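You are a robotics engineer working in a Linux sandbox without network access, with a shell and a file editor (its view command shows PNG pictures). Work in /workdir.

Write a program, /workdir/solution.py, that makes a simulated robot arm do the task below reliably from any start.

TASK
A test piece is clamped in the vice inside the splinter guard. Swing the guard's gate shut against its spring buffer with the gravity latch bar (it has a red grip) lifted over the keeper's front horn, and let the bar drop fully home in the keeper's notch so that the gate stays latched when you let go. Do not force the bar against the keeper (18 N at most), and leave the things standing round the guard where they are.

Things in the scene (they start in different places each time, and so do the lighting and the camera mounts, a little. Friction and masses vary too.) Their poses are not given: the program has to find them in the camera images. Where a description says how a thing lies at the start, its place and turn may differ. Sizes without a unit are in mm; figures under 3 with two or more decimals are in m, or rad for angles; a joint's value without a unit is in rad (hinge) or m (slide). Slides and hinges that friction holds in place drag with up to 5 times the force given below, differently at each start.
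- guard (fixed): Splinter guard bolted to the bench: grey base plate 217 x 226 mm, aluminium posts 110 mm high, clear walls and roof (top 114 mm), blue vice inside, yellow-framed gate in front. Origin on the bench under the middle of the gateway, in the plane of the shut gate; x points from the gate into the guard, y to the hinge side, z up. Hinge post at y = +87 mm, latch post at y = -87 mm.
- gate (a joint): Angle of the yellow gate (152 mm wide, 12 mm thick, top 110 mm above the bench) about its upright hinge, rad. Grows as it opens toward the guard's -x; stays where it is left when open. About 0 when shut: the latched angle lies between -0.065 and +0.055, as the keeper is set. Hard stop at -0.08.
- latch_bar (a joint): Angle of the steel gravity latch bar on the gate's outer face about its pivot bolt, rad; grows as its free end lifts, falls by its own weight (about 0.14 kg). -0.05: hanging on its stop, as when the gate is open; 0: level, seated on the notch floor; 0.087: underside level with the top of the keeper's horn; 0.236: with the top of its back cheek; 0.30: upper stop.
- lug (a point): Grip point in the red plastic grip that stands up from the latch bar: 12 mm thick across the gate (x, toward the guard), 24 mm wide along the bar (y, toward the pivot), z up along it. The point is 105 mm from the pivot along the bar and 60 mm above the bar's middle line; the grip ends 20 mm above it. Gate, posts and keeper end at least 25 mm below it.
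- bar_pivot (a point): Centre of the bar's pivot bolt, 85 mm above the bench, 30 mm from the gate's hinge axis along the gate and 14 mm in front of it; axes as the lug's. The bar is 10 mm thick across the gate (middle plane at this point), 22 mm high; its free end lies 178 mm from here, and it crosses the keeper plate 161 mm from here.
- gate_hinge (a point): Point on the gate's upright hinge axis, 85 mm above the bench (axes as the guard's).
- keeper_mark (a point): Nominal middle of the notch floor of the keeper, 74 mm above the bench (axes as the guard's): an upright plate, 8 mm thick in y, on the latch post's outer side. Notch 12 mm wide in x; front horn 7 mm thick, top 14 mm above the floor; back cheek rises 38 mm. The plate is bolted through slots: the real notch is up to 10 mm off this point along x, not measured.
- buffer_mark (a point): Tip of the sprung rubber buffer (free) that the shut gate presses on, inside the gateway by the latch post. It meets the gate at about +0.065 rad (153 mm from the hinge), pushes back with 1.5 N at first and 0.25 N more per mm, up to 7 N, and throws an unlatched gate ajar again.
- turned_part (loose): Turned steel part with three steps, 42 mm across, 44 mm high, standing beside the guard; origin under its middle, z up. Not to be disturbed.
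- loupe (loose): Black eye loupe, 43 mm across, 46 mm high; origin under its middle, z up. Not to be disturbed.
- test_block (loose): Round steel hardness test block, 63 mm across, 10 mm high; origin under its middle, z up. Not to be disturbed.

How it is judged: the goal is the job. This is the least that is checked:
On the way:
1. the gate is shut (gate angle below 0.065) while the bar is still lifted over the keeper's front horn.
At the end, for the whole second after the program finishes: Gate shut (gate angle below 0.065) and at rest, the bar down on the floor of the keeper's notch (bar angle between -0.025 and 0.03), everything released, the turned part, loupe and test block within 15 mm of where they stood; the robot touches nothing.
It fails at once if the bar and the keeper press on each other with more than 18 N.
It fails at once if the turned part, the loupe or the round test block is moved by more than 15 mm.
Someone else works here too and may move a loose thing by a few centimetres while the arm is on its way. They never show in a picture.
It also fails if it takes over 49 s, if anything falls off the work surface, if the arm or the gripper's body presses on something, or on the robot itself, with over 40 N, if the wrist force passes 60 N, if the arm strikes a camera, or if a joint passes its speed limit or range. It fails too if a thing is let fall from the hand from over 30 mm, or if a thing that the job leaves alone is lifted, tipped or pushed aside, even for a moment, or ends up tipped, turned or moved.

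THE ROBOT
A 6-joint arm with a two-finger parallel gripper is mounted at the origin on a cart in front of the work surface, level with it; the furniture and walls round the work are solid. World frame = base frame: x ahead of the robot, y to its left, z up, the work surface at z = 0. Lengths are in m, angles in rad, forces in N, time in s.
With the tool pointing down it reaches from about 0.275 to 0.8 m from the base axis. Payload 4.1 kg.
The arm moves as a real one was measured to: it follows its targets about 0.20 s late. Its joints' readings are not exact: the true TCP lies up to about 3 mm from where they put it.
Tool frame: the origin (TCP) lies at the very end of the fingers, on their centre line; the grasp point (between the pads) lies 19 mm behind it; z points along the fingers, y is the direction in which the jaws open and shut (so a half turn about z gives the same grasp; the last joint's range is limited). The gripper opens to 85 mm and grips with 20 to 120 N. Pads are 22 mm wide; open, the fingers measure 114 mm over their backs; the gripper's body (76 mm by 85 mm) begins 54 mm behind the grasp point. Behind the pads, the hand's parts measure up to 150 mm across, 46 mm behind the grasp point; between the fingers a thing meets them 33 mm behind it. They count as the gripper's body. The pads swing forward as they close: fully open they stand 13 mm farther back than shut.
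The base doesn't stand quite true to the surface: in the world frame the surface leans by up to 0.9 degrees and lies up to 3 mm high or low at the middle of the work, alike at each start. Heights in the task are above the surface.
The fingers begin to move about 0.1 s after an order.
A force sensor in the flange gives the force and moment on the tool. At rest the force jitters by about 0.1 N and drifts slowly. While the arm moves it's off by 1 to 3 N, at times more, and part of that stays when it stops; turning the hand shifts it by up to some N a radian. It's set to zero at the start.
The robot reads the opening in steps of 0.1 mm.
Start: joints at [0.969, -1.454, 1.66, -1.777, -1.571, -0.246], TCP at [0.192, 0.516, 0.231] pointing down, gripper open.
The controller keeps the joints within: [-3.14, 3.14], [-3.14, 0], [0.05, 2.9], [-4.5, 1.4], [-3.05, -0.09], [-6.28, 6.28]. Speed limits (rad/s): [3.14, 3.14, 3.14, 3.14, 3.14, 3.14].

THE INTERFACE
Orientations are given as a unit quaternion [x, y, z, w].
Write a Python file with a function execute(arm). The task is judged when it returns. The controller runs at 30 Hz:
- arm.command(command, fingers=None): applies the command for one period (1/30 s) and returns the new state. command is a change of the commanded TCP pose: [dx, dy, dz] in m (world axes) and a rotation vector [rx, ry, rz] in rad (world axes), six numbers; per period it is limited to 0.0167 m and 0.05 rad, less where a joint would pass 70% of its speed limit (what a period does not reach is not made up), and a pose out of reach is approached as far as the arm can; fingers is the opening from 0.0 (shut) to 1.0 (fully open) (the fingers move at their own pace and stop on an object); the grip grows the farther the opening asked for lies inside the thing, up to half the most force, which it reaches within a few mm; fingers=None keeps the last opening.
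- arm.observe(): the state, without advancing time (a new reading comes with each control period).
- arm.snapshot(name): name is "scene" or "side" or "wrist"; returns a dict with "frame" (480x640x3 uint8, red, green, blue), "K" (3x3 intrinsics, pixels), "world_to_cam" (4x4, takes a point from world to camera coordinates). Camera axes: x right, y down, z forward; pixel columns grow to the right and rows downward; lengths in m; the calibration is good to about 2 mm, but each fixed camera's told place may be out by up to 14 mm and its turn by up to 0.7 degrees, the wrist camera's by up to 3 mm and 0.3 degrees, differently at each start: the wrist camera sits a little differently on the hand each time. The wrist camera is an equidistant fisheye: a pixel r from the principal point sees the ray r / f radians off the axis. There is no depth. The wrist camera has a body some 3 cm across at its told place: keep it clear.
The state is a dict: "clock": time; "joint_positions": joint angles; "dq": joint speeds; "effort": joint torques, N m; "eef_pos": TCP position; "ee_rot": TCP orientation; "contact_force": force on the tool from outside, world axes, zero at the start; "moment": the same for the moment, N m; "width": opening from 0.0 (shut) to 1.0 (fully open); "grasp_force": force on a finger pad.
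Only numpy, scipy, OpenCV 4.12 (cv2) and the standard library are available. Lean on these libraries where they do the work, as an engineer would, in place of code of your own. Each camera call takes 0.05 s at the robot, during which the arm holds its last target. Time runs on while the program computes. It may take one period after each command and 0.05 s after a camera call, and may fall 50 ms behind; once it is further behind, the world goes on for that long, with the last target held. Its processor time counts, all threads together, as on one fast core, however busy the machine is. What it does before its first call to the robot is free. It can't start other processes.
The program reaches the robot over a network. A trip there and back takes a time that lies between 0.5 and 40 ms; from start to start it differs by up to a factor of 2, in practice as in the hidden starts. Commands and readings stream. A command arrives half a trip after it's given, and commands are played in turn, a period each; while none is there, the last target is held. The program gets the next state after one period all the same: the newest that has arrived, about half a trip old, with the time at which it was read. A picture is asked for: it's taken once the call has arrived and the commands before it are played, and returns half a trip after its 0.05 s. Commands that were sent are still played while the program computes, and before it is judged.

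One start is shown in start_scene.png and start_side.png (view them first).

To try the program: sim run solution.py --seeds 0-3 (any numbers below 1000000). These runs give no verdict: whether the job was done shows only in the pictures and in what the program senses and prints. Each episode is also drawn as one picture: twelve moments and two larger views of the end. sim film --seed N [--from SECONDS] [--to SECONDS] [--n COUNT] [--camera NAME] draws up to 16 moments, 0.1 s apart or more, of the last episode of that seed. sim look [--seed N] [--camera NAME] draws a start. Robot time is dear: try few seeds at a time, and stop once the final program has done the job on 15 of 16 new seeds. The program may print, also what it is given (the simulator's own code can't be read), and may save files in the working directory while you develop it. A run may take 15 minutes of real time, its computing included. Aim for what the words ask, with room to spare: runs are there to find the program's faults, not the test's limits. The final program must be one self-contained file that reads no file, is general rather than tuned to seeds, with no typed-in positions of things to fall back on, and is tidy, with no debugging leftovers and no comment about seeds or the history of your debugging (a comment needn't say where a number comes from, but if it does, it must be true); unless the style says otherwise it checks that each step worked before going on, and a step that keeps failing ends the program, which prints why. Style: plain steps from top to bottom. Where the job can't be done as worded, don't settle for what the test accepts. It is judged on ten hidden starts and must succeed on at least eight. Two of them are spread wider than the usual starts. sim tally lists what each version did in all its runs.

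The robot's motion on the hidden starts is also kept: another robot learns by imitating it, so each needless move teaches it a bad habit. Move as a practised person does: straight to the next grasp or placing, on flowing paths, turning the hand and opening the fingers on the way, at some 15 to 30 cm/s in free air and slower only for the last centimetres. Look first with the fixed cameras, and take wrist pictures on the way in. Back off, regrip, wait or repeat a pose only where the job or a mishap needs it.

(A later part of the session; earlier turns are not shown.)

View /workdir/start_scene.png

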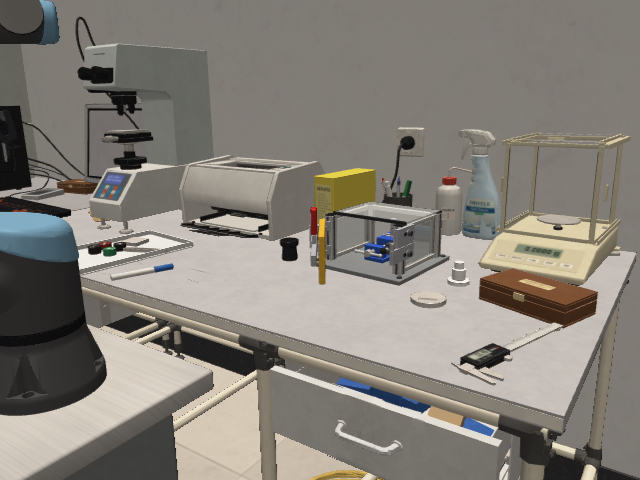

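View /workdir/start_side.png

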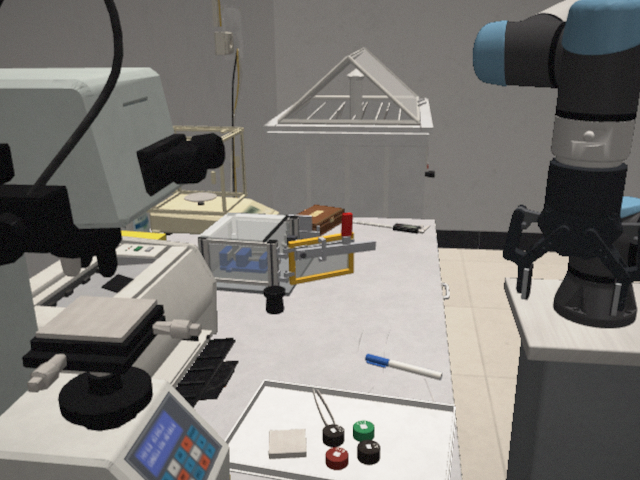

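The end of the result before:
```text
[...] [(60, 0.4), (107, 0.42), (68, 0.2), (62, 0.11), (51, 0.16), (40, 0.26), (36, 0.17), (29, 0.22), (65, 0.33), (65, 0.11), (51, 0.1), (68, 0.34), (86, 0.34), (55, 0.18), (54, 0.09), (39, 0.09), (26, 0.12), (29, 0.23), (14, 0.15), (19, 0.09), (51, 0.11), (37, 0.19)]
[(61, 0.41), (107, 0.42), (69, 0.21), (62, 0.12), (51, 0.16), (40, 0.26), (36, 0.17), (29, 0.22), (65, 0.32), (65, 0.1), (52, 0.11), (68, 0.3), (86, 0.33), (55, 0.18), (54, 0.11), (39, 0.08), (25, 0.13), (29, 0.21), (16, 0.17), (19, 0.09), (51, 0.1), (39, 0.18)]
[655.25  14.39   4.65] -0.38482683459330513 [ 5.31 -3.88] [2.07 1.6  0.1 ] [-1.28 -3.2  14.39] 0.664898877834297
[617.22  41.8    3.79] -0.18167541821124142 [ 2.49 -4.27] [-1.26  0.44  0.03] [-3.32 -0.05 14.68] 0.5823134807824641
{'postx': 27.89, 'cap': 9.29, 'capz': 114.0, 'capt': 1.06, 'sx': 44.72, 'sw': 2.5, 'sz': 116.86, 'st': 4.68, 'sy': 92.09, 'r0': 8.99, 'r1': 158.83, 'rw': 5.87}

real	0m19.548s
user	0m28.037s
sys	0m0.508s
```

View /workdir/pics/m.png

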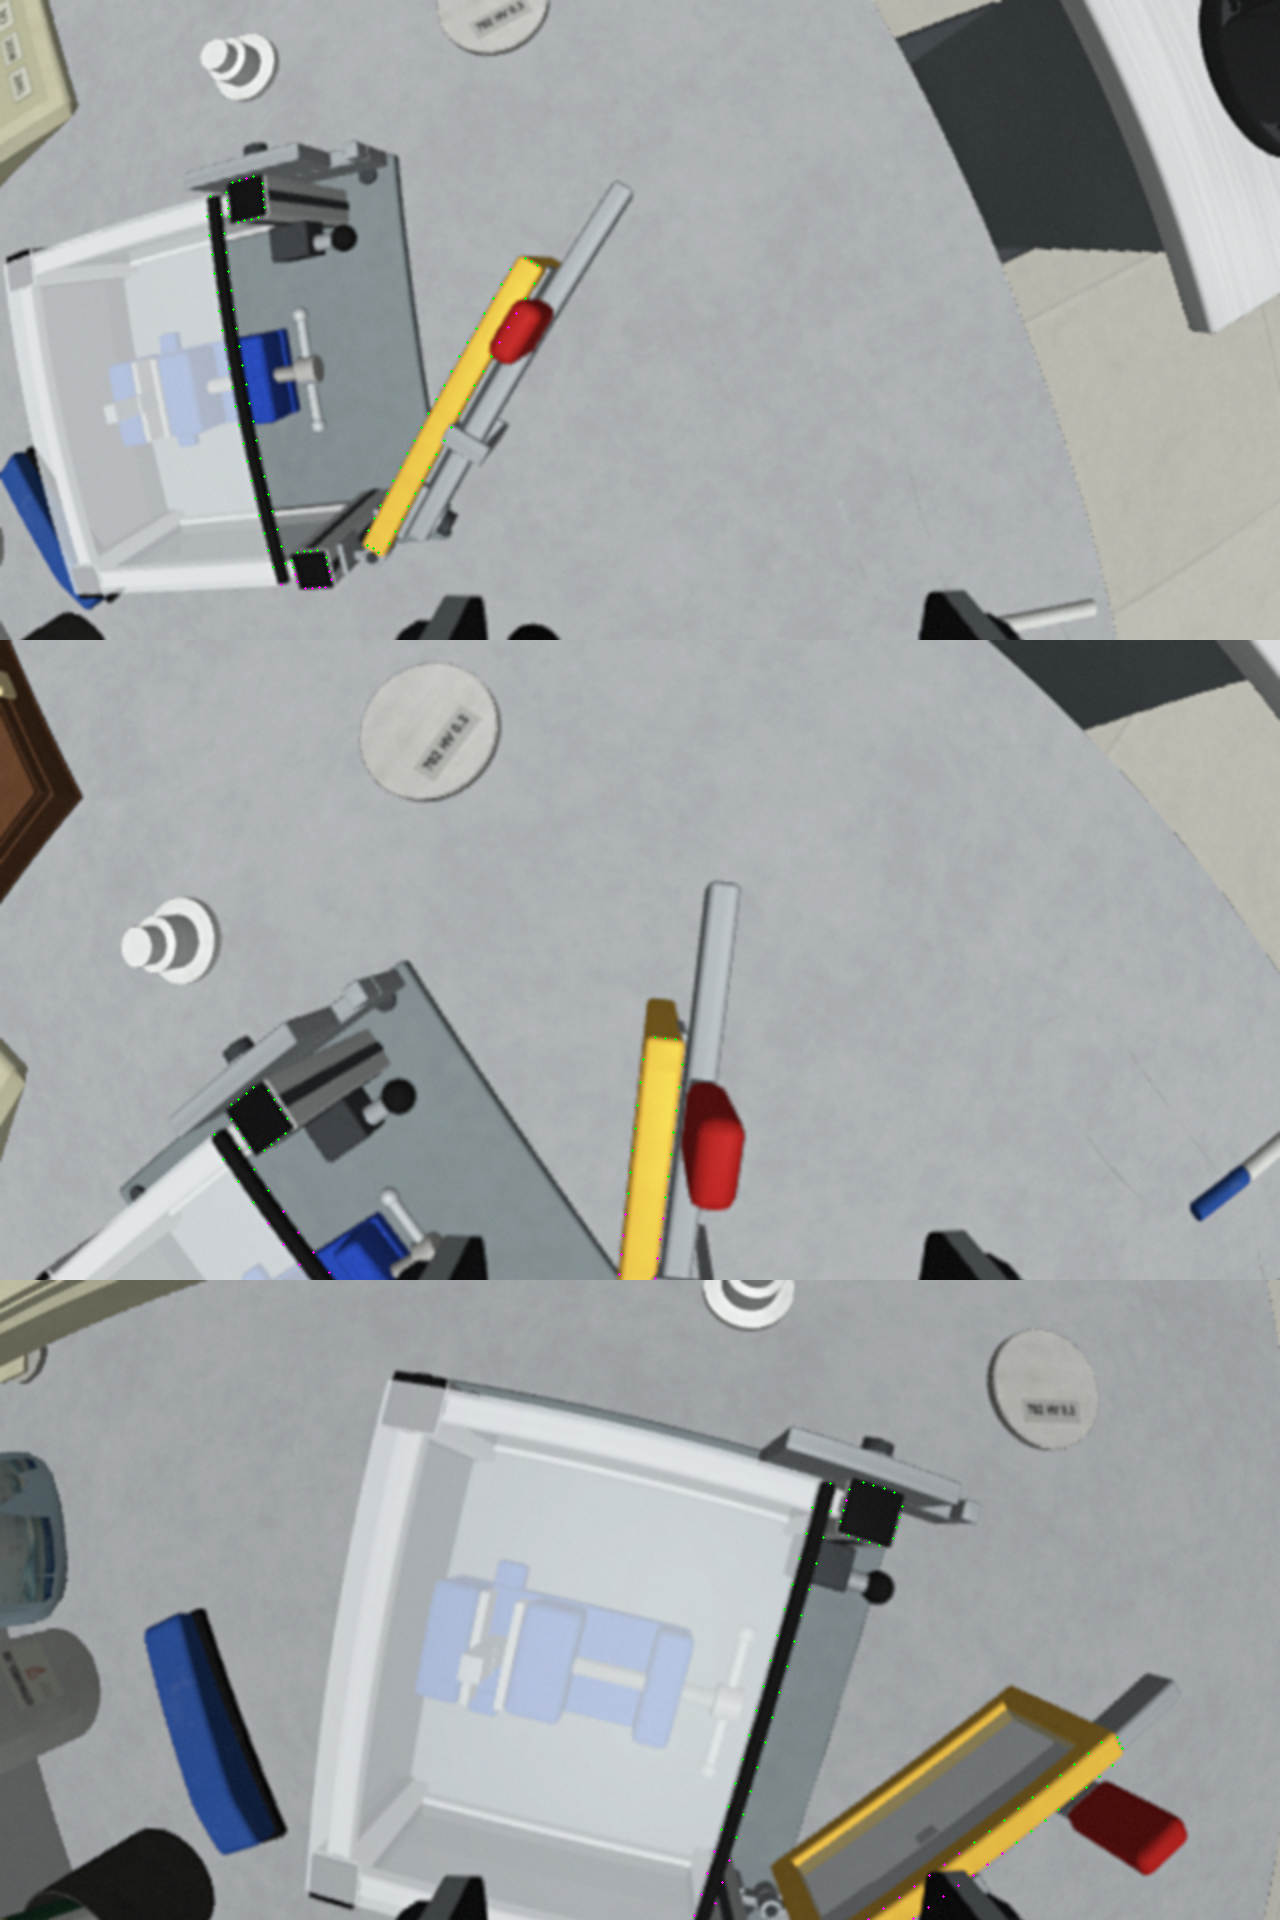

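```bash
cd /workdir; cat > solution.py <<'E'
"""Shut the splinter guard's gate and seat its gravity latch bar in the keeper.

The hand takes the red grip from above with the wrist camera over the bar's free
end, so that the camera looks down on the keeper while the gate closes.

The guard frame used here has the axes given in the task, and its origin on the
bench under the hinge.  The gate frame is the same, turned with the gate.
"""
import cv2
import numpy as np
from scipy.optimize import least_squares
from scipy.spatial.transform import Rotation

cv2.setNumThreads(1)

DT = 1 / 30
MM = 1e-3
UP = np.array([0.0, 0.0, 1.0])

# Gate and latch.
PIVOT = np.array([-14, -30, 85]) * MM         # gate frame
GRIP = np.array([0, -105, 43]) * MM           # TCP from the pivot, along the bar's axes
RED_MIDDLE = np.array([-14, -137, 136]) * MM  # middle of the red grip, bar hanging
KEEPER_ARM = 191 * MM                         # hinge to keeper plate
BAR_HANGING, BAR_LIFTED, BAR_HORN = -0.05, 0.15, 0.087
HAND_ON_BAR = Rotation.from_matrix([[0, -1, 0], [-1, 0, 0], [0, 0, -1]])

# Outlines seen from above, in mm: x from, x to, y from, y to, z top, z bottom.
HINGE_CAP = (18.6, 37.2, -9.3, 9.3, 114, 113)
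LATCH_CAP = (18.6, 37.2, -183.3, -164.7, 114, 113)
ROOF_STRIP = (42.2, 47.2, -179.1, 5.1, 116.9, 112.2)
GATE_RAIL = (-5.9, 5.9, -158.8, -9, 110, 110)

# Keeper edges that run along y, for a notch at its nominal place:
# x and z in mm, and +1 where the lighter face lies on the guard's side.
KEEPER_EDGES = np.array([(-8, 112, 1), (-8, 74, -1), (-27, 88, 1)])

FINGERS_CLEAR, FINGERS_HOLD = 38 / 85, 9 / 85


class StepFailed(Exception):
    pass


def check(condition, reason):
    if not condition:
        raise StepFailed(reason)


# ---------------------------------------------------------------- geometry

def turn(axis, angle):
    return Rotation.from_rotvec(np.multiply.outer(angle, axis))


def swung(points, angles):
    """Points turned about z by each of the angles: shape (angles, points, 3)."""
    return np.einsum("aij,pj->api", turn(UP, angles).as_matrix(), points)


def outline(box, across, along):
    """Sample points on a box's sides, as rows of x, y, z top, z bottom, outward normal."""
    x0, x1, y0, y1, top, bottom = np.array(box) * MM
    rows = []
    for x in np.linspace(x0, x1, across + 2)[1:-1]:
        rows += [(x, y0, top, bottom, 0, -1, 0), (x, y1, top, bottom, 0, 1, 0)]
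    for y in np.linspace(y0, y1, along + 2)[1:-1]:
        rows += [(x0, y, top, bottom, -1, 0, 0), (x1, y, top, bottom, 1, 0, 0)]
    return np.array(rows)


BLACK_EDGES = np.vstack([outline(HINGE_CAP, 4, 4), outline(LATCH_CAP, 5, 5),
                         outline(ROOF_STRIP, 1, 20)])
YELLOW_EDGES = outline(GATE_RAIL, 3, 24)
EDGES = np.vstack([BLACK_EDGES, YELLOW_EDGES])
ON_GATE = np.arange(len(EDGES)) >= len(BLACK_EDGES)
STRIP_LINE = np.linspace((45, -5, 115), (45, -175, 115), 18) * MM
GATE_LINES = np.vstack([np.linspace(a, b, 10) for a, b in (
    ((0, -15, 105), (0, -153, 105)), ((0, -15, 20), (0, -153, 20)),
    ((0, -15, 20), (0, -15, 105)), ((0, -153, 20), (0, -153, 105)))]) * MM


# ---------------------------------------------------------------- pictures

def colour_masks(frame):
    hue, sat, val = cv2.split(cv2.cvtColor(frame, cv2.COLOR_RGB2HSV))
    red = ((hue < 6) | (hue > 172)) & (sat > 120) & (val > 45)
    yellow = (hue >= 15) & (hue <= 25) & (sat > 110) & (val > 60)
    return red, yellow, val < 55


def blobs(mask, least_area):
    """Centre, width and height of each patch in a mask."""
    _, _, stats, centres = cv2.connectedComponentsWithStats(mask.astype(np.uint8))
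    return [(c, s[2], s[3]) for c, s in zip(centres[1:], stats[1:]) if s[4] >= least_area]


def sample(image, pixels):
    return cv2.remap(image, pixels.astype(np.float32), None, cv2.INTER_CUBIC,
                     borderMode=cv2.BORDER_REPLICATE)


def misses(mask, pixels, limit=8):
    """Distance of each pixel from the mask, capped."""
    distance = cv2.distanceTransform((~mask).astype(np.uint8), cv2.DIST_L2, 3)
    return sample(np.minimum(distance, limit), pixels)


def pinhole(shot, points):
    image = (points @ shot["world_to_cam"][:3, :3].T + shot["world_to_cam"][:3, 3]) @ shot["K"].T
    return image[..., :2] / image[..., 2:]


def fisheye(shot, points):
    """Pixels of points given in the wrist camera's frame."""
    radius = np.hypot(points[..., :1], points[..., 1:2]) + 1e-12
    angle = np.arctan2(radius, points[..., 2:])
    return shot["K"][:2, 2] + shot["K"][0, 0] * points[..., :2] * angle / radius


def in_view(pixels):
    """Whether pixels lie in the wrist picture and clear of the fingers."""
    col, row = pixels[..., 0], pixels[..., 1]
    finger_row = np.interp(col, (100, 270, 425, 595), (350, 268, 268, 350))
    return (col > 8) & (col < 632) & (row > 8) & (row < finger_row)


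def locate_roughly(shots):
    """Hinge position, guard yaw and gate angle from the two fixed cameras."""
    masks = [colour_masks(shot["frame"]) for shot in shots]
    upright = [[c for c, width, height in blobs(red, 50) if height > 1.2 * width]
               for red, _, _ in masks]
    matrices = [shot["K"] @ shot["world_to_cam"][:3] for shot in shots]

    def mismatch(colour, grip, centres, offsets):
        # Each view is aligned on the grip, which cancels most of its mounting error.
        return sum(misses(mask[colour], pinhole(shot, grip + offsets) - pinhole(shot, grip) + centre)
                   for shot, mask, centre in zip(shots, masks, centres)).mean(axis=1) / 2

    yaws = np.arange(-np.pi, np.pi, 0.02)
    found = []
    for centres in [(a, b) for a in upright[0] for b in upright[1]]:
        grip = cv2.triangulatePoints(*matrices, *centres).ravel()
        grip = grip[:3] / grip[3]
        if abs(grip[2] - RED_MIDDLE[2]) < 0.04:
            cost = mismatch(1, grip, centres, swung(GATE_LINES - RED_MIDDLE, yaws))
            found.append((cost.min(), yaws[cost.argmin()], grip, centres))
    check(found, "the fixed cameras do not show the red grip")
    cost, gate_yaw, grip, centres = min(found, key=lambda f: f[0])
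    check(cost < 3, "the fixed cameras do not show the yellow gate by the red grip")

    to_hinge = -turn(UP, gate_yaw).apply(RED_MIDDLE)
    angles = np.arange(0.15, 1.8, 0.02)
    gate = angles[mismatch(2, grip, centres, to_hinge + swung(STRIP_LINE, gate_yaw + angles)).argmin()]
    return (grip + to_hinge) * (1, 1, 0), gate_yaw + gate, gate


class Guard:
    """Estimate of the guard and its gate, refined with each wrist picture.

    State: hinge position (0-2), lean (3-4), yaw (5), gate yaw (6), and the wrist
    camera's mounting error in place (7-9) and turn (10-12).
    """
    PRIOR = np.array([.02, .02, .005, .01, .01, .2, .2, .002, .002, .002, .004, .004, .015])
    DRIFT = np.array([.0002, .0002, .0002, .0005, .0005, .0005, .0005, 0, 0, 0, 0, 0, 0])
    SHIFTS = np.arange(-13, 13.01, 0.1) * MM

    def __init__(self, hinge, yaw, gate):
        self.state = np.r_[hinge, 0, 0, yaw, yaw - gate, np.zeros(6)]
        self.covariance = np.diag(self.PRIOR ** 2)
        self.gate_seen = self.posts_seen = False
        self.keeper_votes = np.zeros(len(self.SHIFTS))

    @property
    def gate(self):
        return self.state[5] - self.state[6]

    @property
    def latched_gate(self):
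        """Gate angle at which the bar is over the middle of the notch."""
        return -self.SHIFTS[self.keeper_votes.argmax()] / KEEPER_ARM

    @staticmethod
    def lean(state):
        return Rotation.from_rotvec([state[3], state[4], 0])

    def camera(self, shot, state):
        """Rotation and shift from the upright frame at the hinge to the camera."""
        told = shot["world_to_cam"]
        lean, mount = Rotation.from_rotvec([[*state[3:5], 0], state[10:13]]).as_matrix()
        return (mount @ told[:3, :3] @ lean,
                mount @ (told[:3, :3] @ state[:3] + told[:3, 3]) + state[7:10])

    def project(self, shot, points):
        rotation, shift = self.camera(shot, self.state)
        return fisheye(shot, points @ rotation.T + shift)

    def edge_pixels(self, shot, state, step=0.0):
        """Pixels of the outline samples, moved by `step` along their edges."""
        rotation, shift = self.camera(shot, state)
        yaws = turn(UP, state[5:7]).as_matrix()
        to_camera = (rotation @ yaws)[ON_GATE.astype(int)]
        points, normals = EDGES[:, :3].copy(), EDGES[:, 4:]
        eye = -shift @ to_camera
        facing = ((eye - points) * normals).sum(axis=1) > 0
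        points[facing, 2] = EDGES[facing, 3]
        if step:
            points += step * np.cross(normals, UP)
        return fisheye(shot, np.einsum("pij,pj->pi", to_camera, points) + shift)

    def find_edges(self, shot, channels, reach):
        """The strongest step from black or yellow to outside, near each outline sample."""
        pixels = self.edge_pixels(shot, self.state)
        along = self.edge_pixels(shot, self.state, MM) - pixels
        normals = along[:, ::-1] * (1, -1) / np.linalg.norm(along, axis=1, keepdims=True)
        offsets = np.arange(-reach - 1, reach + 1.01, 0.125)
        lines = pixels[:, None] + normals[:, None] * offsets[:, None]
        profile = np.where(ON_GATE[:, None], sample(channels[1], lines), -sample(channels[0], lines))
        drop = profile[:, :-16] - profile[:, 16:]
        drop[~ON_GATE[:, None] & (profile[:, :-16] < -70)] = 0
        best = drop.argmax(axis=1)
        found = pixels + normals * offsets[8 + best, None]
        good = ((drop.max(axis=1) > 30) & (best > 0) & (best < drop.shape[1] - 1)
                & in_view(pixels) & in_view(found) & (ON_GATE | self.posts_seen))
        return found, normals, good

    def acquire_gate(self, shot):
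        """Move the rough estimate onto the red grip and the yellow rail in a picture."""
        red, yellow, _ = colour_masks(shot["frame"])
        grip = turn(UP, self.state[6]).apply(RED_MIDDLE)
        expected = self.project(shot, grip)
        near = [c for c, _, _ in blobs(red, 150) if np.linalg.norm(c - expected) < 70 and in_view(c)]
        if not near:
            return
        centre = min(near, key=lambda c: np.linalg.norm(c - expected))
        grip[:2] = least_squares(lambda xy: self.project(shot, np.r_[xy, grip[2]]) - centre, grip[:2]).x
        yaws = self.state[6] + np.arange(-0.3, 0.3, 0.01)
        pixels = self.project(shot, grip + swung(GATE_LINES - RED_MIDDLE, yaws))
        self.state[6] = yaws[(misses(yellow, pixels) * in_view(pixels)).mean(axis=1).argmin()]
        self.state[:3] += grip - turn(UP, self.state[6]).apply(RED_MIDDLE)
        self.gate_seen = True

    def acquire_posts(self, shot):
        """Turn the rough estimate onto the black roof strip, once enough of it shows."""
        yaws = self.state[5] + np.arange(-0.2, 0.2, 0.005)
        strip = self.project(shot, swung(STRIP_LINE, yaws))
        cap = self.project(shot, swung(outline(LATCH_CAP, 2, 2)[:, :3], yaws))
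        pixels = np.concatenate([strip, cap], axis=1)
        shown = in_view(pixels)
        cost = (misses(colour_masks(shot["frame"])[2], pixels) * shown).sum(axis=1)
        cost = np.where(shown.sum(axis=1) >= 14, cost / np.maximum(shown.sum(axis=1), 1), np.inf)
        if cost.min() < 1.5:
            self.state[5] = yaws[cost.argmin()]
            self.posts_seen = True

    def look(self, shot, gate_yaw=None, held_at=None):
        """Take in a wrist picture; returns whether the model was found in it.

        `gate_yaw` is a guess for a gate that has moved.  `held_at` is a world point
        known to lie in the middle plane of the grip.
        """
        if not self.gate_seen:
            self.acquire_gate(shot)
            if not self.gate_seen:
                return False
        self.covariance += np.diag(self.DRIFT ** 2)
        if gate_yaw is not None:
            self.state[6] = gate_yaw
            self.covariance[6, 6] += 0.05 ** 2
        if not self.posts_seen:
            self.acquire_posts(shot)

        frame = shot["frame"].astype(np.float32)
        channels = cv2.cvtColor(frame, cv2.COLOR_RGB2GRAY), frame[..., 0] - frame[..., 2]
        prior = self.state.copy()
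        weight = np.linalg.inv(np.linalg.cholesky(self.covariance))
        for reach in (9, 2.5):
            found, normals, good = self.find_edges(shot, channels, reach)

            def residuals(state):
                error = ((self.edge_pixels(shot, state) - found) * normals).sum(axis=1)[good]
                error = error / 0.7 / (1 + (3 * error / reach) ** 2) ** 0.25
                centred = [] if held_at is None else [(self.in_gate(held_at, state)[0] - PIVOT[0]) / (0.5 * MM)]
                return np.r_[error, weight @ (state - prior), centred]

            fit = least_squares(residuals, self.state, method="lm", x_scale=self.PRIOR, ftol=1e-2, max_nfev=60)
            self.state = fit.x
        inliers = good.copy()
        inliers[good] = abs(fit.fun[:good.sum()]) < 1.5
        if (inliers & ON_GATE).sum() < 6:
            self.state = prior
            return False
        self.covariance = np.linalg.inv(fit.jac.T @ fit.jac)
        if (inliers & ~ON_GATE).sum() >= 15:
            self.vote_for_keeper(shot, channels[0])
        return True

    def vote_for_keeper(self, shot, grey):
        """Score each keeper setting by the contrast between its light tops and dark fronts."""
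        points = np.array([(x, y, z) for x, z, _ in KEEPER_EDGES for y in (-193, -191, -189)]) * MM
        points = turn(UP, self.state[5]).apply((points + self.SHIFTS[:, None, None] * (1, 0, 0)).reshape(-1, 3))
        pixels = self.project(shot, points).reshape(len(self.SHIFTS), -1, 2)
        face = pixels[:, 3:6] - pixels[:, :3]
        inward = pixels[-1] - pixels[0]
        inward /= np.linalg.norm(inward, axis=1, keepdims=True)
        if in_view(pixels).all() and (face * inward[:3]).sum(axis=2).max() < -3:
            contrast = sample(grey, pixels + inward) - sample(grey, pixels - inward)
            self.keeper_votes += contrast @ np.repeat(KEEPER_EDGES[:, 2], 3) / 9

    def in_gate(self, point, state):
        return (self.lean(state) * turn(UP, state[6])).apply(point - state[:3], inverse=True)


def grasp_pose(state):
    """Hand pose that takes the grip of the hanging bar."""
    gate = Guard.lean(state) * turn(UP, state[6])
    bar = gate * turn((-1, 0, 0), BAR_HANGING)
    return state[:3] + gate.apply(PIVOT) + bar.apply(GRIP), bar * HAND_ON_BAR


def held_pose(state, grasp, swing, bar):
    """Hand pose with the gate closed by `swing` since the grasp and the bar at angle `bar`."""
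    position, rotation = grasp
    lean = Guard.lean(state)
    radial = lean.apply(position - state[:3], inverse=True)
    gate = lean * turn(UP, np.arctan2(radial[0], -radial[1]) - np.arcsin(PIVOT[0] / np.hypot(*radial[:2])))
    pivot = state[:3] + gate.apply(PIVOT)
    lift = turn(gate.apply((-1, 0, 0)), bar - BAR_HANGING)
    close = turn(lean.apply(UP), swing)
    return state[:3] + close.apply(pivot + lift.apply(position - pivot) - state[:3]), close * lift * rotation


# ---------------------------------------------------------------- motion

def ease(u):
    u = np.clip(u, 0, 1)
    return u * u * (3 - 2 * u)


def progress(length, speed, speed_up, slow_down):
    """Share of a move done after each period, with smooth ramps of the given durations."""
    duration = max(length / speed + (speed_up + slow_down) / 2, speed_up + slow_down)
    t = np.arange(0.5 * DT, duration, DT)
    done = np.cumsum(ease(t / speed_up) * ease((duration - t) / slow_down))
    return done / done[-1]


class Hand:
    """Keeps the commanded pose, so that moves can be given as absolute poses."""

    def __init__(self, arm):
        self.arm = arm
        self.state = arm.observe()
        self.position, self.rotation = self.pose()

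    def pose(self):
        return np.array(self.state["eef_pos"]), Rotation.from_quat(self.state["ee_rot"])

    def step(self, position, rotation, fingers=None):
        move, spin = position - self.position, (rotation * self.rotation.inv()).as_rotvec()
        share = 1 / max(1, np.linalg.norm(move) / 0.015, np.linalg.norm(spin) / 0.047)
        self.state = self.arm.command(np.r_[move, spin] * share, fingers)
        self.position = self.position + move * share
        self.rotation = Rotation.from_rotvec(spin * share) * self.rotation

    def hold(self, periods, fingers=None):
        for _ in range(periods):
            self.step(self.position, self.rotation, fingers)


# ---------------------------------------------------------------- the job

def approach_curve(start, goal):
    """Points of a curve that arches over from the start and comes straight down on the goal."""
    controls = np.array([start, start + 0.4 * (goal - start) + 0.12 * UP,
                         goal + 0.23 * UP, goal + 0.12 * UP, goal])
    u = np.linspace(0, 1, 200)[:, None]
    weights = np.array([1, 4, 6, 4, 1]) * u ** np.arange(5) * (1 - u) ** np.arange(4, -1, -1)
    return weights @ controls


def reach_grip(hand, guard):
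    """Fly to the grip in one move, correcting it with wrist pictures on the way in."""
    start, start_rotation = hand.position, hand.rotation
    aim = guard.state.copy()
    goal, goal_rotation = grasp_pose(aim)
    spin = (goal_rotation * start_rotation.inv()).as_rotvec()
    first_rotation = goal_rotation
    arc = np.r_[0, np.cumsum(np.linalg.norm(np.diff(approach_curve(start, goal), axis=0), axis=1))]
    shares = progress(arc[-1], 0.27, 0.6, 1.3)
    turning = progress(np.linalg.norm(spin), min(1.3, np.linalg.norm(spin) / 2.1), 0.5, 0.7)
    pictures = [0.19, 0.12, 0.06]
    for i, share in enumerate(shares):
        aim += 0.2 * (guard.state - aim)
        goal, goal_rotation = grasp_pose(aim)
        position = [np.interp(share * arc[-1], arc, axis) for axis in approach_curve(start, goal).T]
        turned = turning[min(i, len(turning) - 1)]
        rotation = goal_rotation * first_rotation.inv() * Rotation.from_rotvec(spin * turned) * start_rotation
        hand.step(np.array(position), rotation, FINGERS_CLEAR)
        if pictures and (1 - share) * arc[-1] < pictures[0]:
            pictures.pop(0)
            seen = guard.look(hand.arm.snapshot("wrist"))
            check(seen or pictures, "the wrist camera does not find the gate")


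def take_grip(hand):
    hand.hold(2)
    for _ in range(45):
        hand.hold(1, FINGERS_HOLD)
        if hand.state["grasp_force"] > 10:
            break
    hand.hold(3)
    width = hand.state["width"] * 85
    check(hand.state["grasp_force"] > 10 and 9.5 < width < 15, f"no hold on the grip (opening {width:.1f} mm)")


def execute(arm):
    hand = Hand(arm)
    guard = Guard(*locate_roughly([arm.snapshot("scene"), arm.snapshot("side")]))
    print(guard.state, guard.gate)
    reach_grip(hand, guard)
    print(guard.state, guard.gate, guard.posts_seen)
    take_grip(hand)
    grasp = hand.position, hand.rotation
    shot = arm.snapshot("wrist")
    print(guard.look(shot, guard.state[6], hand.pose()[0]), guard.state, guard.gate, guard.latched_gate)
    camera0 = Rotation.from_matrix(shot["world_to_cam"][:3, :3])
    yaw0 = guard.state[6]

    def look():
        shot = arm.snapshot("wrist")
        x = Rotation.from_matrix(shot["world_to_cam"][:3, :3]).inv().apply((1, 0, 0))
        x0 = camera0.inv().apply((1, 0, 0))
        swing = np.arctan2(np.cross(x0, x)[2], x0[:2] @ x[:2])
        ok = guard.look(shot, yaw0 + swing)
        print(ok, round(hand.state["clock"], 2), "swing", round(swing, 4), "gate", round(guard.gate, 4), "sum", round(swing + guard.gate, 4), "latched", round(guard.latched_gate, 4), guard.keeper_votes.max(), guard.state[:3])
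        return swing + guard.gate - guard.latched_gate

    aim = guard.state.copy()
    total = goal = guard.gate - 0.09
    pictures = [0.6, 0.35, 0.15]
    for i, share in enumerate(progress(total, 0.8, 0.6, 0.9)):
        aim += 0.2 * (guard.state - aim)
        total += 0.2 * (goal - total)
        hand.step(*held_pose(aim, grasp, share * total, BAR_HANGING + ease(i / 20) * (BAR_LIFTED - BAR_HANGING)))
        if pictures and (1 - share) * total < pictures[0]:
            pictures.pop(0)
            goal = look() - 0.04
    hand.hold(12)
    goal = look()
    swing = total
    f0 = hand.state["contact_force"]
    n = hand.rotation.apply((0, 1, 0))
    for k in range(24):
        for _ in range(3):
            swing += 0.001
            hand.step(*held_pose(aim, grasp, swing, BAR_LIFTED))
        hand.hold(9)
        look()
        f = (hand.state["contact_force"] - f0) @ n
        print("   force", f)
        if f > 12:
            break
    goal = look()
    for s in np.linspace(swing, goal, 15):
        hand.step(*held_pose(aim, grasp, s, BAR_LIFTED))
    hand.hold(9)
    look()
    f0 = hand.state["contact_force"]
    for bar in np.linspace(BAR_LIFTED, -0.02, 120):
        hand.step(*held_pose(aim, grasp, goal, bar))
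        if hand.state["contact_force"][2] - f0[2] > 7:
            break
    print("bar", bar)
    hand.hold(9)
    look()
    hand.hold(20, FINGERS_CLEAR)
    look()
    p = hand.position
    for share in progress(0.07, 0.2, 0.3, 0.3):
        hand.step(p + share * 0.07 * UP, hand.rotation)
    hand.hold(8)
    look()
E
cat > logwrap.py <<'E'

import pickle as _pk, time as _t
np.set_printoptions(precision=4,suppress=True,linewidth=200)
_execute=execute
class _Arm:
    def __init__(s,a): s.a=a; s.log=[]; s.pics=[]; s.t=_t.process_time()
    def observe(s): return s.a.observe()
    def command(s,c,fingers=None):
        dt=_t.process_time()-s.t; st=s.a.command(c,fingers); s.log.append((np.array(c),fingers,st,dt)); s.t=_t.process_time(); return st
    def snapshot(s,n):
        p=s.a.snapshot(n); s.pics.append((n,p,len(s.log))); s.t=_t.process_time(); return p
def execute(arm):
    a=_Arm(arm); s0=arm.observe()
    try: _execute(a)
    finally:
        name='data/r_%06d.pkl'%(abs(a.pics[0][1]['world_to_cam'][0,3])*1e7%1e6)
        _pk.dump(dict(log=a.log,pics=a.pics,s0=s0),open(name,'wb')); print(name,'max cpu',np.sort([l[3] for l in a.log])[-4:])
E
cat > t0.py <<'E'
from solution import *
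import pickle,glob,time,cal
np.set_printoptions(precision=4,suppress=True,linewidth=200)
for f in sorted(glob.glob('data/p0_*')):
    d=pickle.load(open(f,'rb')); t=time.process_time(); print(locate_roughly([d['scene'],d['side']]),time.process_time()-t)
for f in sorted(glob.glob('data/p1_*')):
    d=pickle.load(open(f,'rb')); g=Guard(*locate_roughly(d['shots']))
    for p in d['pics'][1:7]:
        t=time.process_time(); print(g.look(p[0]),g.posts_seen,g.state,round(g.gate,4),round(g.latched_gate,4),g.keeper_votes.max(),round(time.process_time()-t,3))
    print(grasp_pose(g.state)[0],held_pose(g.state,grasp_pose(g.state),0,-.05)[0],held_pose(g.state,grasp_pose(g.state),0,.15)[0])
E
OMP_NUM_THREADS=1 python3 t0.py
```

```text
(array([0.6296, 0.0184, 0.    ]), np.float64(-0.3715926535897913), np.float64(0.5499999999999998)) 0.07513352500000003
(array([ 0.6133,  0.06  , -0.    ]), np.float64(-0.5515926535897915), np.float64(0.5499999999999998)) 0.05057623300000014
(array([0.5674, 0.0562, 0.    ]), np.float64(-0.3115926535897914), np.float64(0.6099999999999998)) 0.032955397999999914
(array([ 0.6646,  0.0094, -0.    ]), np.float64(-0.4715926535897915), np.float64(0.6099999999999998)) 0.05269685199999996
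(array([ 0.561 ,  0.0282, -0.    ]), np.float64(-0.39159265358979156), np.float64(0.7299999999999998)) 0.04402883299999982
(array([ 0.48  ,  0.0927, -0.    ]), np.float64(0.1884073464102093), np.float64(0.46999999999999986)) 0.05139796200000002
(array([0.5713, 0.075 , 0.    ]), np.float64(0.028407346410208922), np.float64(0.6699999999999998)) 0.04461018900000013
(array([ 0.6358,  0.0692, -0.    ]), np.float64(-0.45159265358979195), np.float64(0.9499999999999996)) 0.04722108799999991
True False [ 0.6173  0.0398  0.0073 -0.0004 -0.0006 -0.3716 -0.7848  0.0001  0.0003 -0.0011 -0.0007 -0.0004 -0.0032] 0.4132 0.0681 0.0 0.095
True True [ 0.6157  0.0389  0.0058  0.0079  0.0012 -0.1971 -0.7748 -0.      0.0026 -0.0002 -0.0037 -0.0013  0.0039] 0.5776 0.0052 71.20782301161024 0.061
True True [ 0.6167  0.0401  0.0054  0.0143 -0.0012 -0.1907 -0.7715  0.0004  0.0022 -0.0003 -0.0038 -0.0011  0.0057] 0.5808 0.0068 150.6037656995985 0.042
True True [ 0.6171  0.0405  0.0054  0.0157 -0.0033 -0.189  -0.7702  0.0003  0.0023 -0.0002 -0.0029 -0.0008  0.0065] 0.5813 0.0073 236.4489000108507 0.043
True True [ 0.6174  0.0406  0.0054  0.0156 -0.0056 -0.1888 -0.7698  0.0003  0.0024 -0.0002 -0.0025 -0.001   0.0065] 0.581 0.0068 324.19383239746094 0.048
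False True [ 0.6174  0.0406  0.0054  0.0156 -0.0056 -0.1888 -0.7698  0.0003  0.0024 -0.0002 -0.0025 -0.001   0.0065] 0.581 0.0068 324.19383239746094 0.042
[ 0.5113 -0.05    0.1261] [ 0.5113 -0.05    0.1261] [ 0.5179 -0.0434  0.1467]
True True [ 0.6533  0.0147  0.0057  0.0055  0.0047 -0.4024 -1.0634  0.0001  0.0003 -0.0009 -0.001   0.0007  0.0014] 0.661 -0.0466 63.159081353081596 0.072
True True [ 0.6538  0.0134  0.0054  0.0041 -0.0001 -0.3895 -1.0511  0.0013  0.0024 -0.0002 -0.0024 -0.0003  0.0128] 0.6616 -0.045 127.84503089057075 0.043
True True [ 0.6543  0.013   0.0052  0.0057 -0.0016 -0.3893 -1.0513  0.0019  0.0028 -0.0001 -0.0018 -0.0011  0.012 ] 0.662 -0.045 194.07836235894098 0.042
True True [ 0.6543  0.0132  0.005   0.0075 -0.0013 -0.389  -1.0513  0.0023  0.0029 -0.     -0.0014 -0.002   0.0115] 0.6623 -0.0445 258.9737014770508 0.043
True True [ 0.6543  0.0133  0.005   0.0085 -0.001  -0.3888 -1.0507  0.0023  0.003  -0.     -0.0012 -0.0021  0.0117] 0.6619 -0.0445 319.86238437228735 0.038
True True [ 0.6548  0.0147  0.0049  0.0089 -0.0044 -0.3828 -1.0467  0.0019  0.0021 -0.0002 -0.0012 -0.0028  0.016 ] 0.6639 -0.0445 319.86238437228735 0.042
[ 0.5287 -0.0428  0.1265] [ 0.5287 -0.0428  0.1265] [ 0.5369 -0.0382  0.1471]
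```

```bash
cd /workdir; python3 - <<'E'
s=open('solution.py').read()
a=s.index("        prior = self.state.copy()\n"); b=s.index("        if (inliers & ~ON_GATE).sum() >= 15")
s=s[:a]+'''        prior, information = self.state.copy(), np.linalg.inv(self.covariance)
        for reach in (9, 3, 2):
            found, normals, good = self.find_edges(shot, channels, reach)

            def errors(state):
                """Edge misses in pixels, then the held point's miss in half millimetres."""
                edges = ((self.edge_pixels(shot, state) - found) * normals).sum(axis=1)
                held = 0 if held_at is None else self.in_gate(held_at, state)[0] - PIVOT[0]
                return np.r_[edges, held / (0.5 * MM)]

            # Gauss-Newton step, reweighted so that stray edges count for little.
            error, jacobian = errors(self.state), approx_fprime(self.state, errors, 1e-6)
            step = np.zeros_like(prior)
            for scale in np.geomspace(reach, 0.6, 5):
                weights = np.r_[2 * good / (1 + ((error + jacobian @ step)[:-1] / scale) ** 2), 1]
                hessian = information + (jacobian.T * weights) @ jacobian
                step = -np.linalg.solve(hessian, information @ (self.state - prior) + jacobian.T @ (weights * error))
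            self.state = self.state + step
        inliers = good & (abs(error + jacobian @ step)[:-1] < 1)
        if (inliers & ON_GATE).sum() < 6:
            self.state = prior
            return False
        self.covariance = np.linalg.inv(hessian)
'''+s[b:]
s=s.replace("import least_squares","import approx_fprime, least_squares").replace("np.arange(-0.2, 0.2, 0.005)","np.arange(-0.35, 0.35, 0.007)")
open('solution.py','w').write(s)
E
OMP_NUM_THREADS=1 python3 t0.py | tail -14; cat solution.py logwrap.py > dev.py; sim run dev.py --seeds 0,7
```

```text
True False [ 0.6173  0.0398  0.0073 -0.0005 -0.0006 -0.3716 -0.7849  0.0001  0.0003 -0.0011 -0.0007 -0.0004 -0.0032] 0.4133 0.0681 0.0 0.049
True True [ 0.6172  0.0403  0.0054  0.0154 -0.0039 -0.1909 -0.7718  0.0004  0.002  -0.0003 -0.0041 -0.0008  0.005 ] 0.5809 0.0084 83.50526258680556 0.037
True True [ 0.6175  0.0406  0.0051  0.0185 -0.0045 -0.1886 -0.7713  0.0006  0.0019 -0.0003 -0.0041 -0.0009  0.0051] 0.5827 0.0089 170.44225311279297 0.029
True True [ 0.6176  0.0408  0.0053  0.0181 -0.0059 -0.1873 -0.77    0.0003  0.0021 -0.0003 -0.0033 -0.0004  0.0063] 0.5827 0.0084 259.1706271701389 0.029
True True [ 0.6177  0.0408  0.0053  0.0176 -0.0063 -0.1873 -0.7697  0.0002  0.0021 -0.0003 -0.003  -0.0003  0.0066] 0.5824 0.0079 345.55260976155597 0.026
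False True [ 0.6177  0.0408  0.0053  0.0176 -0.0063 -0.1873 -0.7697  0.0002  0.0021 -0.0003 -0.003  -0.0003  0.0066] 0.5824 0.0079 345.55260976155597 0.028
[ 0.5115 -0.05    0.1257] [ 0.5115 -0.05    0.1257] [ 0.5181 -0.0434  0.1464]
True True [ 0.6534  0.0145  0.0055  0.0041  0.004  -0.4036 -1.0643  0.0001  0.0003 -0.0008 -0.0008  0.0006  0.0007] 0.6607 -0.0466 64.7317157321506 0.046
True True [ 0.654   0.0134  0.0053  0.0033 -0.0012 -0.3896 -1.0514  0.0013  0.0023 -0.0002 -0.0025 -0.0002  0.0127] 0.6618 -0.045 130.0133319430881 0.028
True True [ 0.6543  0.0129  0.0051  0.0049 -0.0023 -0.3898 -1.0521  0.0018  0.0027 -0.0001 -0.0021 -0.0009  0.0114] 0.6623 -0.0445 196.841189066569 0.028
True True [ 0.6544  0.0131  0.0049  0.0068 -0.0023 -0.3894 -1.0518  0.0022  0.0028 -0.0001 -0.0015 -0.0017  0.0112] 0.6624 -0.0445 262.4031278822157 0.025
True True [ 0.6543  0.0133  0.0049  0.0077 -0.0016 -0.3894 -1.0513  0.0022  0.003  -0.     -0.0011 -0.0019  0.0114] 0.662 -0.0445 324.1196619669596 0.027
True True [ 0.6548  0.0148  0.0049  0.0086 -0.004  -0.3834 -1.0473  0.0017  0.0021 -0.0002 -0.0012 -0.0025  0.0159] 0.6639 -0.0445 324.1196619669596 0.028
[ 0.5286 -0.0427  0.1266] [ 0.5286 -0.0427  0.1266] [ 0.5369 -0.038   0.1472]
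seed 0: ran (22.29 s)
  peaks (forces smoothed over 0.04 s; joint_speed as a share of its limit): {'wrist_N': 42.96, 'joint_speed': 0.57}
  printed:
    [ 0.6646  0.0094 -0.      0.      0.     -0.4716 -1.0816  0.      0.      0.      0.      0.      0.    ] 0.6099999999999998
    [ 0.6534  0.0172  0.0038 -0.003  -0.0036 -0.3875 -1.048  -0.0009  0.0012 -0.0003 -0.0017 -0.0047  0.0154] 0.6605347954946679 True
    True [ 0.6554  0.0147  0.0036 -0.0012 -0.0048 -0.3833 -1.0703  0.0033  0.0015 -0.0002 -0.0005 -0.0067  0.019 ] 0.6870290119370006 -0.047643979057591226
    True 4.68 swing -0.0 gate 0.6866 sum 0.6866 latched -0.0482 309.30023871527777 [0.6555 0.0146 0.0035]
    True 5.42 swing 0.2075 gate 0.4782 sum 0.6856 latched -0.0471 371.59595065646704 [0.6558 0.0149 0.0034]
    True 5.72 swing 0.4182 gate 0.2673 sum 0.6855 latched -0.0461 413.6377326117622 [0.6561 0.0148 0.0035]
    True 6.75 swing 0.6907 gate -0.0031 sum 0.6877 latched -0.0461 413.6377326117622 [0.6562 0.0146 0.0034]
    True 7.21 swing 0.6937 gate -0.0057 sum 0.688 latched -0.0461 413.6377326117622 [0.6562 0.0146 0.0034]
       force 0.4228893408192895
    True 7.67 swing 0.6967 gate -0.0088 sum 0.6879 latched -0.0461 413.6377326117622 [0.6561 0.0147 0.0034]
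       force 0.2247825054361705
    True 8.14 swing 0.6997 gate -0.0117 sum 0.688 latched -0.0461 413.6377326117622 [0.656  0.0147 0.0035]
       force 0.19196136265491168
    True 8.6 swing 0.7027 gate -0.0147 sum 0.6881 latched -0.0461 413.6377326117622 [0.656  0.0147 0.0035]
       force 0.2668707884049815
    True 9.07 swing 0.7057 gate -0.0175 sum 0.6882 latched -0.0461 413.6377326117622 [0.6559 0.0148 0.0035]
       force 0.5288420506682924
    True 9.53 swing 0.7087 gate -0.0203 sum 0.6884 latched -0.0461 413.6377326117622 [0.6559 0.0148 0.0035]
       force 0.3588636481149833
    True 9.99 swing 0.7117 gate -0.0232 sum 0.6885 latched -0.0461 413.6377326117622 [0.6558 0.0149 0.0035]
       force 0.7115735134805741
    True 10.46 swing 0.7147 gate -0.0265 sum 0.6883 latched -0.0461 413.6377326117622 [0.6557 0.0149 0.0035]
       force 0.5410009170378312
    True 10.93 swing 0.7177 gate -0.0295 sum 0.6883 latched -0.0461 413.6377326117622 [0.6557 0.0149 0.0035]
       force 0.7306434080751129
    True 11.39 swing 0.7207 gate -0.0324 sum 0.6884 latched -0.0461 413.6377326117622 [0.6556 0.015  0.0036]
       force 0.7316522913429521
    True 11.86 swing 0.7237 gate -0.0352 sum 0.6885 latched -0.0461 413.6377326117622 [0.6556 0.015  0.0036]
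       force 0.8296726967602392
    True 12.32 swing 0.7267 gate -0.0383 sum 0.6885 latched -0.0461 413.6377326117622 [0.6555 0.015  0.0036]
       force 1.009168657401231
    True 12.79 swing 0.7297 gate -0.0412 sum 0.6885 latched -0.0461 413.6377326117622 [0.6555 0.0151 0.0036]
       force 0.7576188130521571
    True 13.26 swing 0.7327 gate -0.0418 sum 0.6908 latched -0.0461 413.6377326117622 [0.6555 0.0151 0.0037]
       force 4.262624153080611
    True 13.72 swing 0.7356 gate -0.0419 sum 0.6937 latched -0.0461 413.6377326117622 [0.6555 0.0151 0.0037]
       force 9.288916216291707
    True 14.19 swing 0.7386 gate -0.0418 sum 0.6968 latched -0.0461 413.6377326117622 [0.6555 0.0151 0.0037]
       force 13.723610657270273
    True 14.19 swing 0.7388 gate -0.0417 sum 0.697 latched -0.0461 413.6377326117622 [0.6555 0.0151 0.0037]
    True 15.12 swing 0.7423 gate -0.0421 sum 0.7002 latched -0.0461 413.6377326117622 [0.6555 0.0151 0.0038]
    bar -0.008571428571428563
    True 19.23 swing 0.7435 gate -0.0424 sum 0.7011 latched -0.0461 413.6377326117622 [0.6554 0.0151 0.0039]
    True 19.96 swing 0.7443 gate -0.0329 sum 0.7114 latched -0.0461 413.6377326117622 [0.6552 0.0152 0.004 ]
    True 20.92 swing 0.7443 gate -0.0324 sum 0.7119 latched -0.0461 413.6377326117622 [0.655  0.0153 0.0041]
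    data/r_533773.pkl max cpu [0.052  0.0619 0.072  0.124 ]
seed 7: ran (23.87 s)
  peaks (forces smoothed over 0.04 s; joint_speed as a share of its limit): {'wrist_N': 23.97, 'joint_speed': 0.51}
  printed:
    [ 0.6358  0.0692 -0.      0.      0.     -0.4516 -1.4016  0.      0.      0.      0.      0.      0.    ] 0.9499999999999996
    [ 0.6274  0.0696  0.0021  0.0002  0.0009 -0.4516 -1.3809 -0.0007  0.0004 -0.0002  0.0001 -0.0014  0.0081] 0.9292978958211334 False
    True [ 0.6278  0.0686  0.0025  0.0009  0.0016 -0.4516 -1.3875  0.0007  0.0007 -0.0002  0.0022 -0.001   0.0122] 0.9358917654479214 0.06806282722513089
    True 4.92 swing 0.135 gate 0.798 sum 0.933 latched 0.0681 0.0 [0.6279 0.0689 0.0017]
    True 5.28 swing 0.359 gate 0.5711 sum 0.9302 latched 0.0681 0.0 [0.6279 0.0689 0.0015]
    True 5.62 swing 0.5616 gate 0.367 sum 0.9286 latched 0.0681 0.0 [0.628  0.0689 0.0014]
    True 6.68 swing 0.8202 gate 0.1308 sum 0.951 latched 0.0681 0.0 [0.629  0.069  0.0025]
    True 7.15 swing 0.8232 gate 0.1277 sum 0.9509 latched 0.0681 0.0 [0.6293 0.0691 0.0028]
       force 0.037122483513534046
    True 7.61 swing 0.8262 gate 0.1245 sum 0.9507 latched 0.0681 0.0 [0.6295 0.0691 0.003 ]
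       force 0.14778064846747221
    True 8.07 swing 0.8292 gate 0.1216 sum 0.9508 latched 0.0681 0.0 [0.6296 0.0692 0.0031]
       force -0.04819823610491519
    True 8.54 swing 0.8322 gate 0.1185 sum 0.9507 latched 0.0681 0.0 [0.6298 0.0692 0.0033]
       force -0.2676817335857075
    True 9.0 swing 0.8352 gate 0.1155 sum 0.9507 latched 0.0681 0.0 [0.6298 0.0692 0.0034]
       force -0.2637246652302132
    True 9.47 swing 0.8382 gate 0.1126 sum 0.9508 latched 0.0681 0.0 [0.6299 0.0692 0.0034]
       force -0.2841620985001914
    True 9.93 swing 0.8412 gate 0.1095 sum 0.9507 latched 0.0681 0.0 [0.63   0.0692 0.0035]
       force -0.25713338953457193
    True 10.39 swing 0.8442 gate 0.1064 sum 0.9506 latched 0.0681 0.0 [0.63   0.0692 0.0035]
       force -0.08485569247469488
    True 10.86 swing 0.8472 gate 0.1036 sum 0.9508 latched 0.0681 0.0 [0.6301 0.0692 0.0036]
       force -0.2271250367493462
    True 11.32 swing 0.8502 gate 0.1006 sum 0.9508 latched 0.0681 0.0 [0.6302 0.0693 0.0037]
       force -0.4910961301154242
    True 11.78 swing 0.8532 gate 0.0976 sum 0.9508 latched 0.0681 0.0 [0.6302 0.0693 0.0037]
       force -0.7169214216675317
    True 12.24 swing 0.8562 gate 0.0944 sum 0.9506 latched 0.0681 0.0 [0.6303 0.0693 0.0037]
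       force -0.8384248708791283
    True 12.71 swing 0.8592 gate 0.0917 sum 0.9509 latched 0.0681 0.0 [0.6303 0.0694 0.0037]
       force -0.5605321880294802
    True 13.18 swing 0.8622 gate 0.0888 sum 0.9509 latched 0.0681 0.0 [0.6304 0.0694 0.0037]
       force -0.7651765488227011
    True 13.63 swing 0.8652 gate 0.0859 sum 0.951 latched 0.0681 0.0 [0.6304 0.0694 0.0037]
       force -0.7246001931789899
    True 14.1 swing 0.8682 gate 0.0829 sum 0.951 latched 0.0681 0.0 [0.6305 0.0694 0.0038]
       force -0.821439129792259
    True 14.57 swing 0.8712 gate 0.0798 sum 0.951 latched 0.0681 0.0 [0.6305 0.0694 0.0038]
       force -0.8070111091725145
    True 15.03 swing 0.8742 gate 0.0767 sum 0.9508 latched 0.0681 0.0 [0.6305 0.0694 0.0039]
       force -0.7892426877711426
    True 15.5 swing 0.8772 gate 0.0736 sum 0.9508 latched 0.0681 0.0 [0.6305 0.0694 0.0039]
       force -0.8408425146862624
    True 15.96 swing 0.8802 gate 0.0706 sum 0.9508 latched 0.0681 0.0 [0.6306 0.0694 0.004 ]
       force -0.7150803213859028
    True 16.43 swing 0.8832 gate 0.0676 sum 0.9507 latched 0.0681 0.0 [0.6306 0.0694 0.004 ]
       force -0.8896717802951843
    True 16.89 swing 0.8862 gate 0.0648 sum 0.9509 latched 0.0681 0.0 [0.6306 0.0695 0.0041]
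       force -0.4735585975073309
    True 17.36 swing 0.8891 gate 0.0626 sum 0.9518 latched 0.0681 0.0 [0.6306 0.0694 0.0041]
       force 0.6204515371669574
    True 17.82 swing 0.8921 gate 0.0597 sum 0.9518 latched 0.0681 0.0 [0.6305 0.0694 0.0042]
       force 0.5886403529804376
    True 17.82 swing 0.8923 gate 0.0596 sum 0.9518 latched 0.0681 0.0 [0.6305 0.0694 0.0042]
    True 18.75 swing 0.884 gate 0.0652 sum 0.9492 latched 0.0681 0.0 [0.6305 0.0695 0.0042]
    bar 0.07857142857142857
    True 20.82 swing 0.8844 gate 0.066 sum 0.9504 latched 0.0681 0.0 [0.6305 0.0694 0.0039]
    True 21.54 swing 0.8849 gate 0.066 sum 0.9508 latched 0.0681 0.0 [0.6305 0.0692 0.0039]
    True 22.51 swing 0.8849 gate 0.0666 sum 0.9515 latched 0.0681 0.0 [0.6301 0.0691 0.0039]
    data/r_546981.pkl max cpu [0.064  0.0761 0.0795 0.0796]
seed 0 drawn, picture: /workdir/pics/film_12_0.png
seed 7 drawn, picture: /workdir/pics/film_12_7.png
2 run
```

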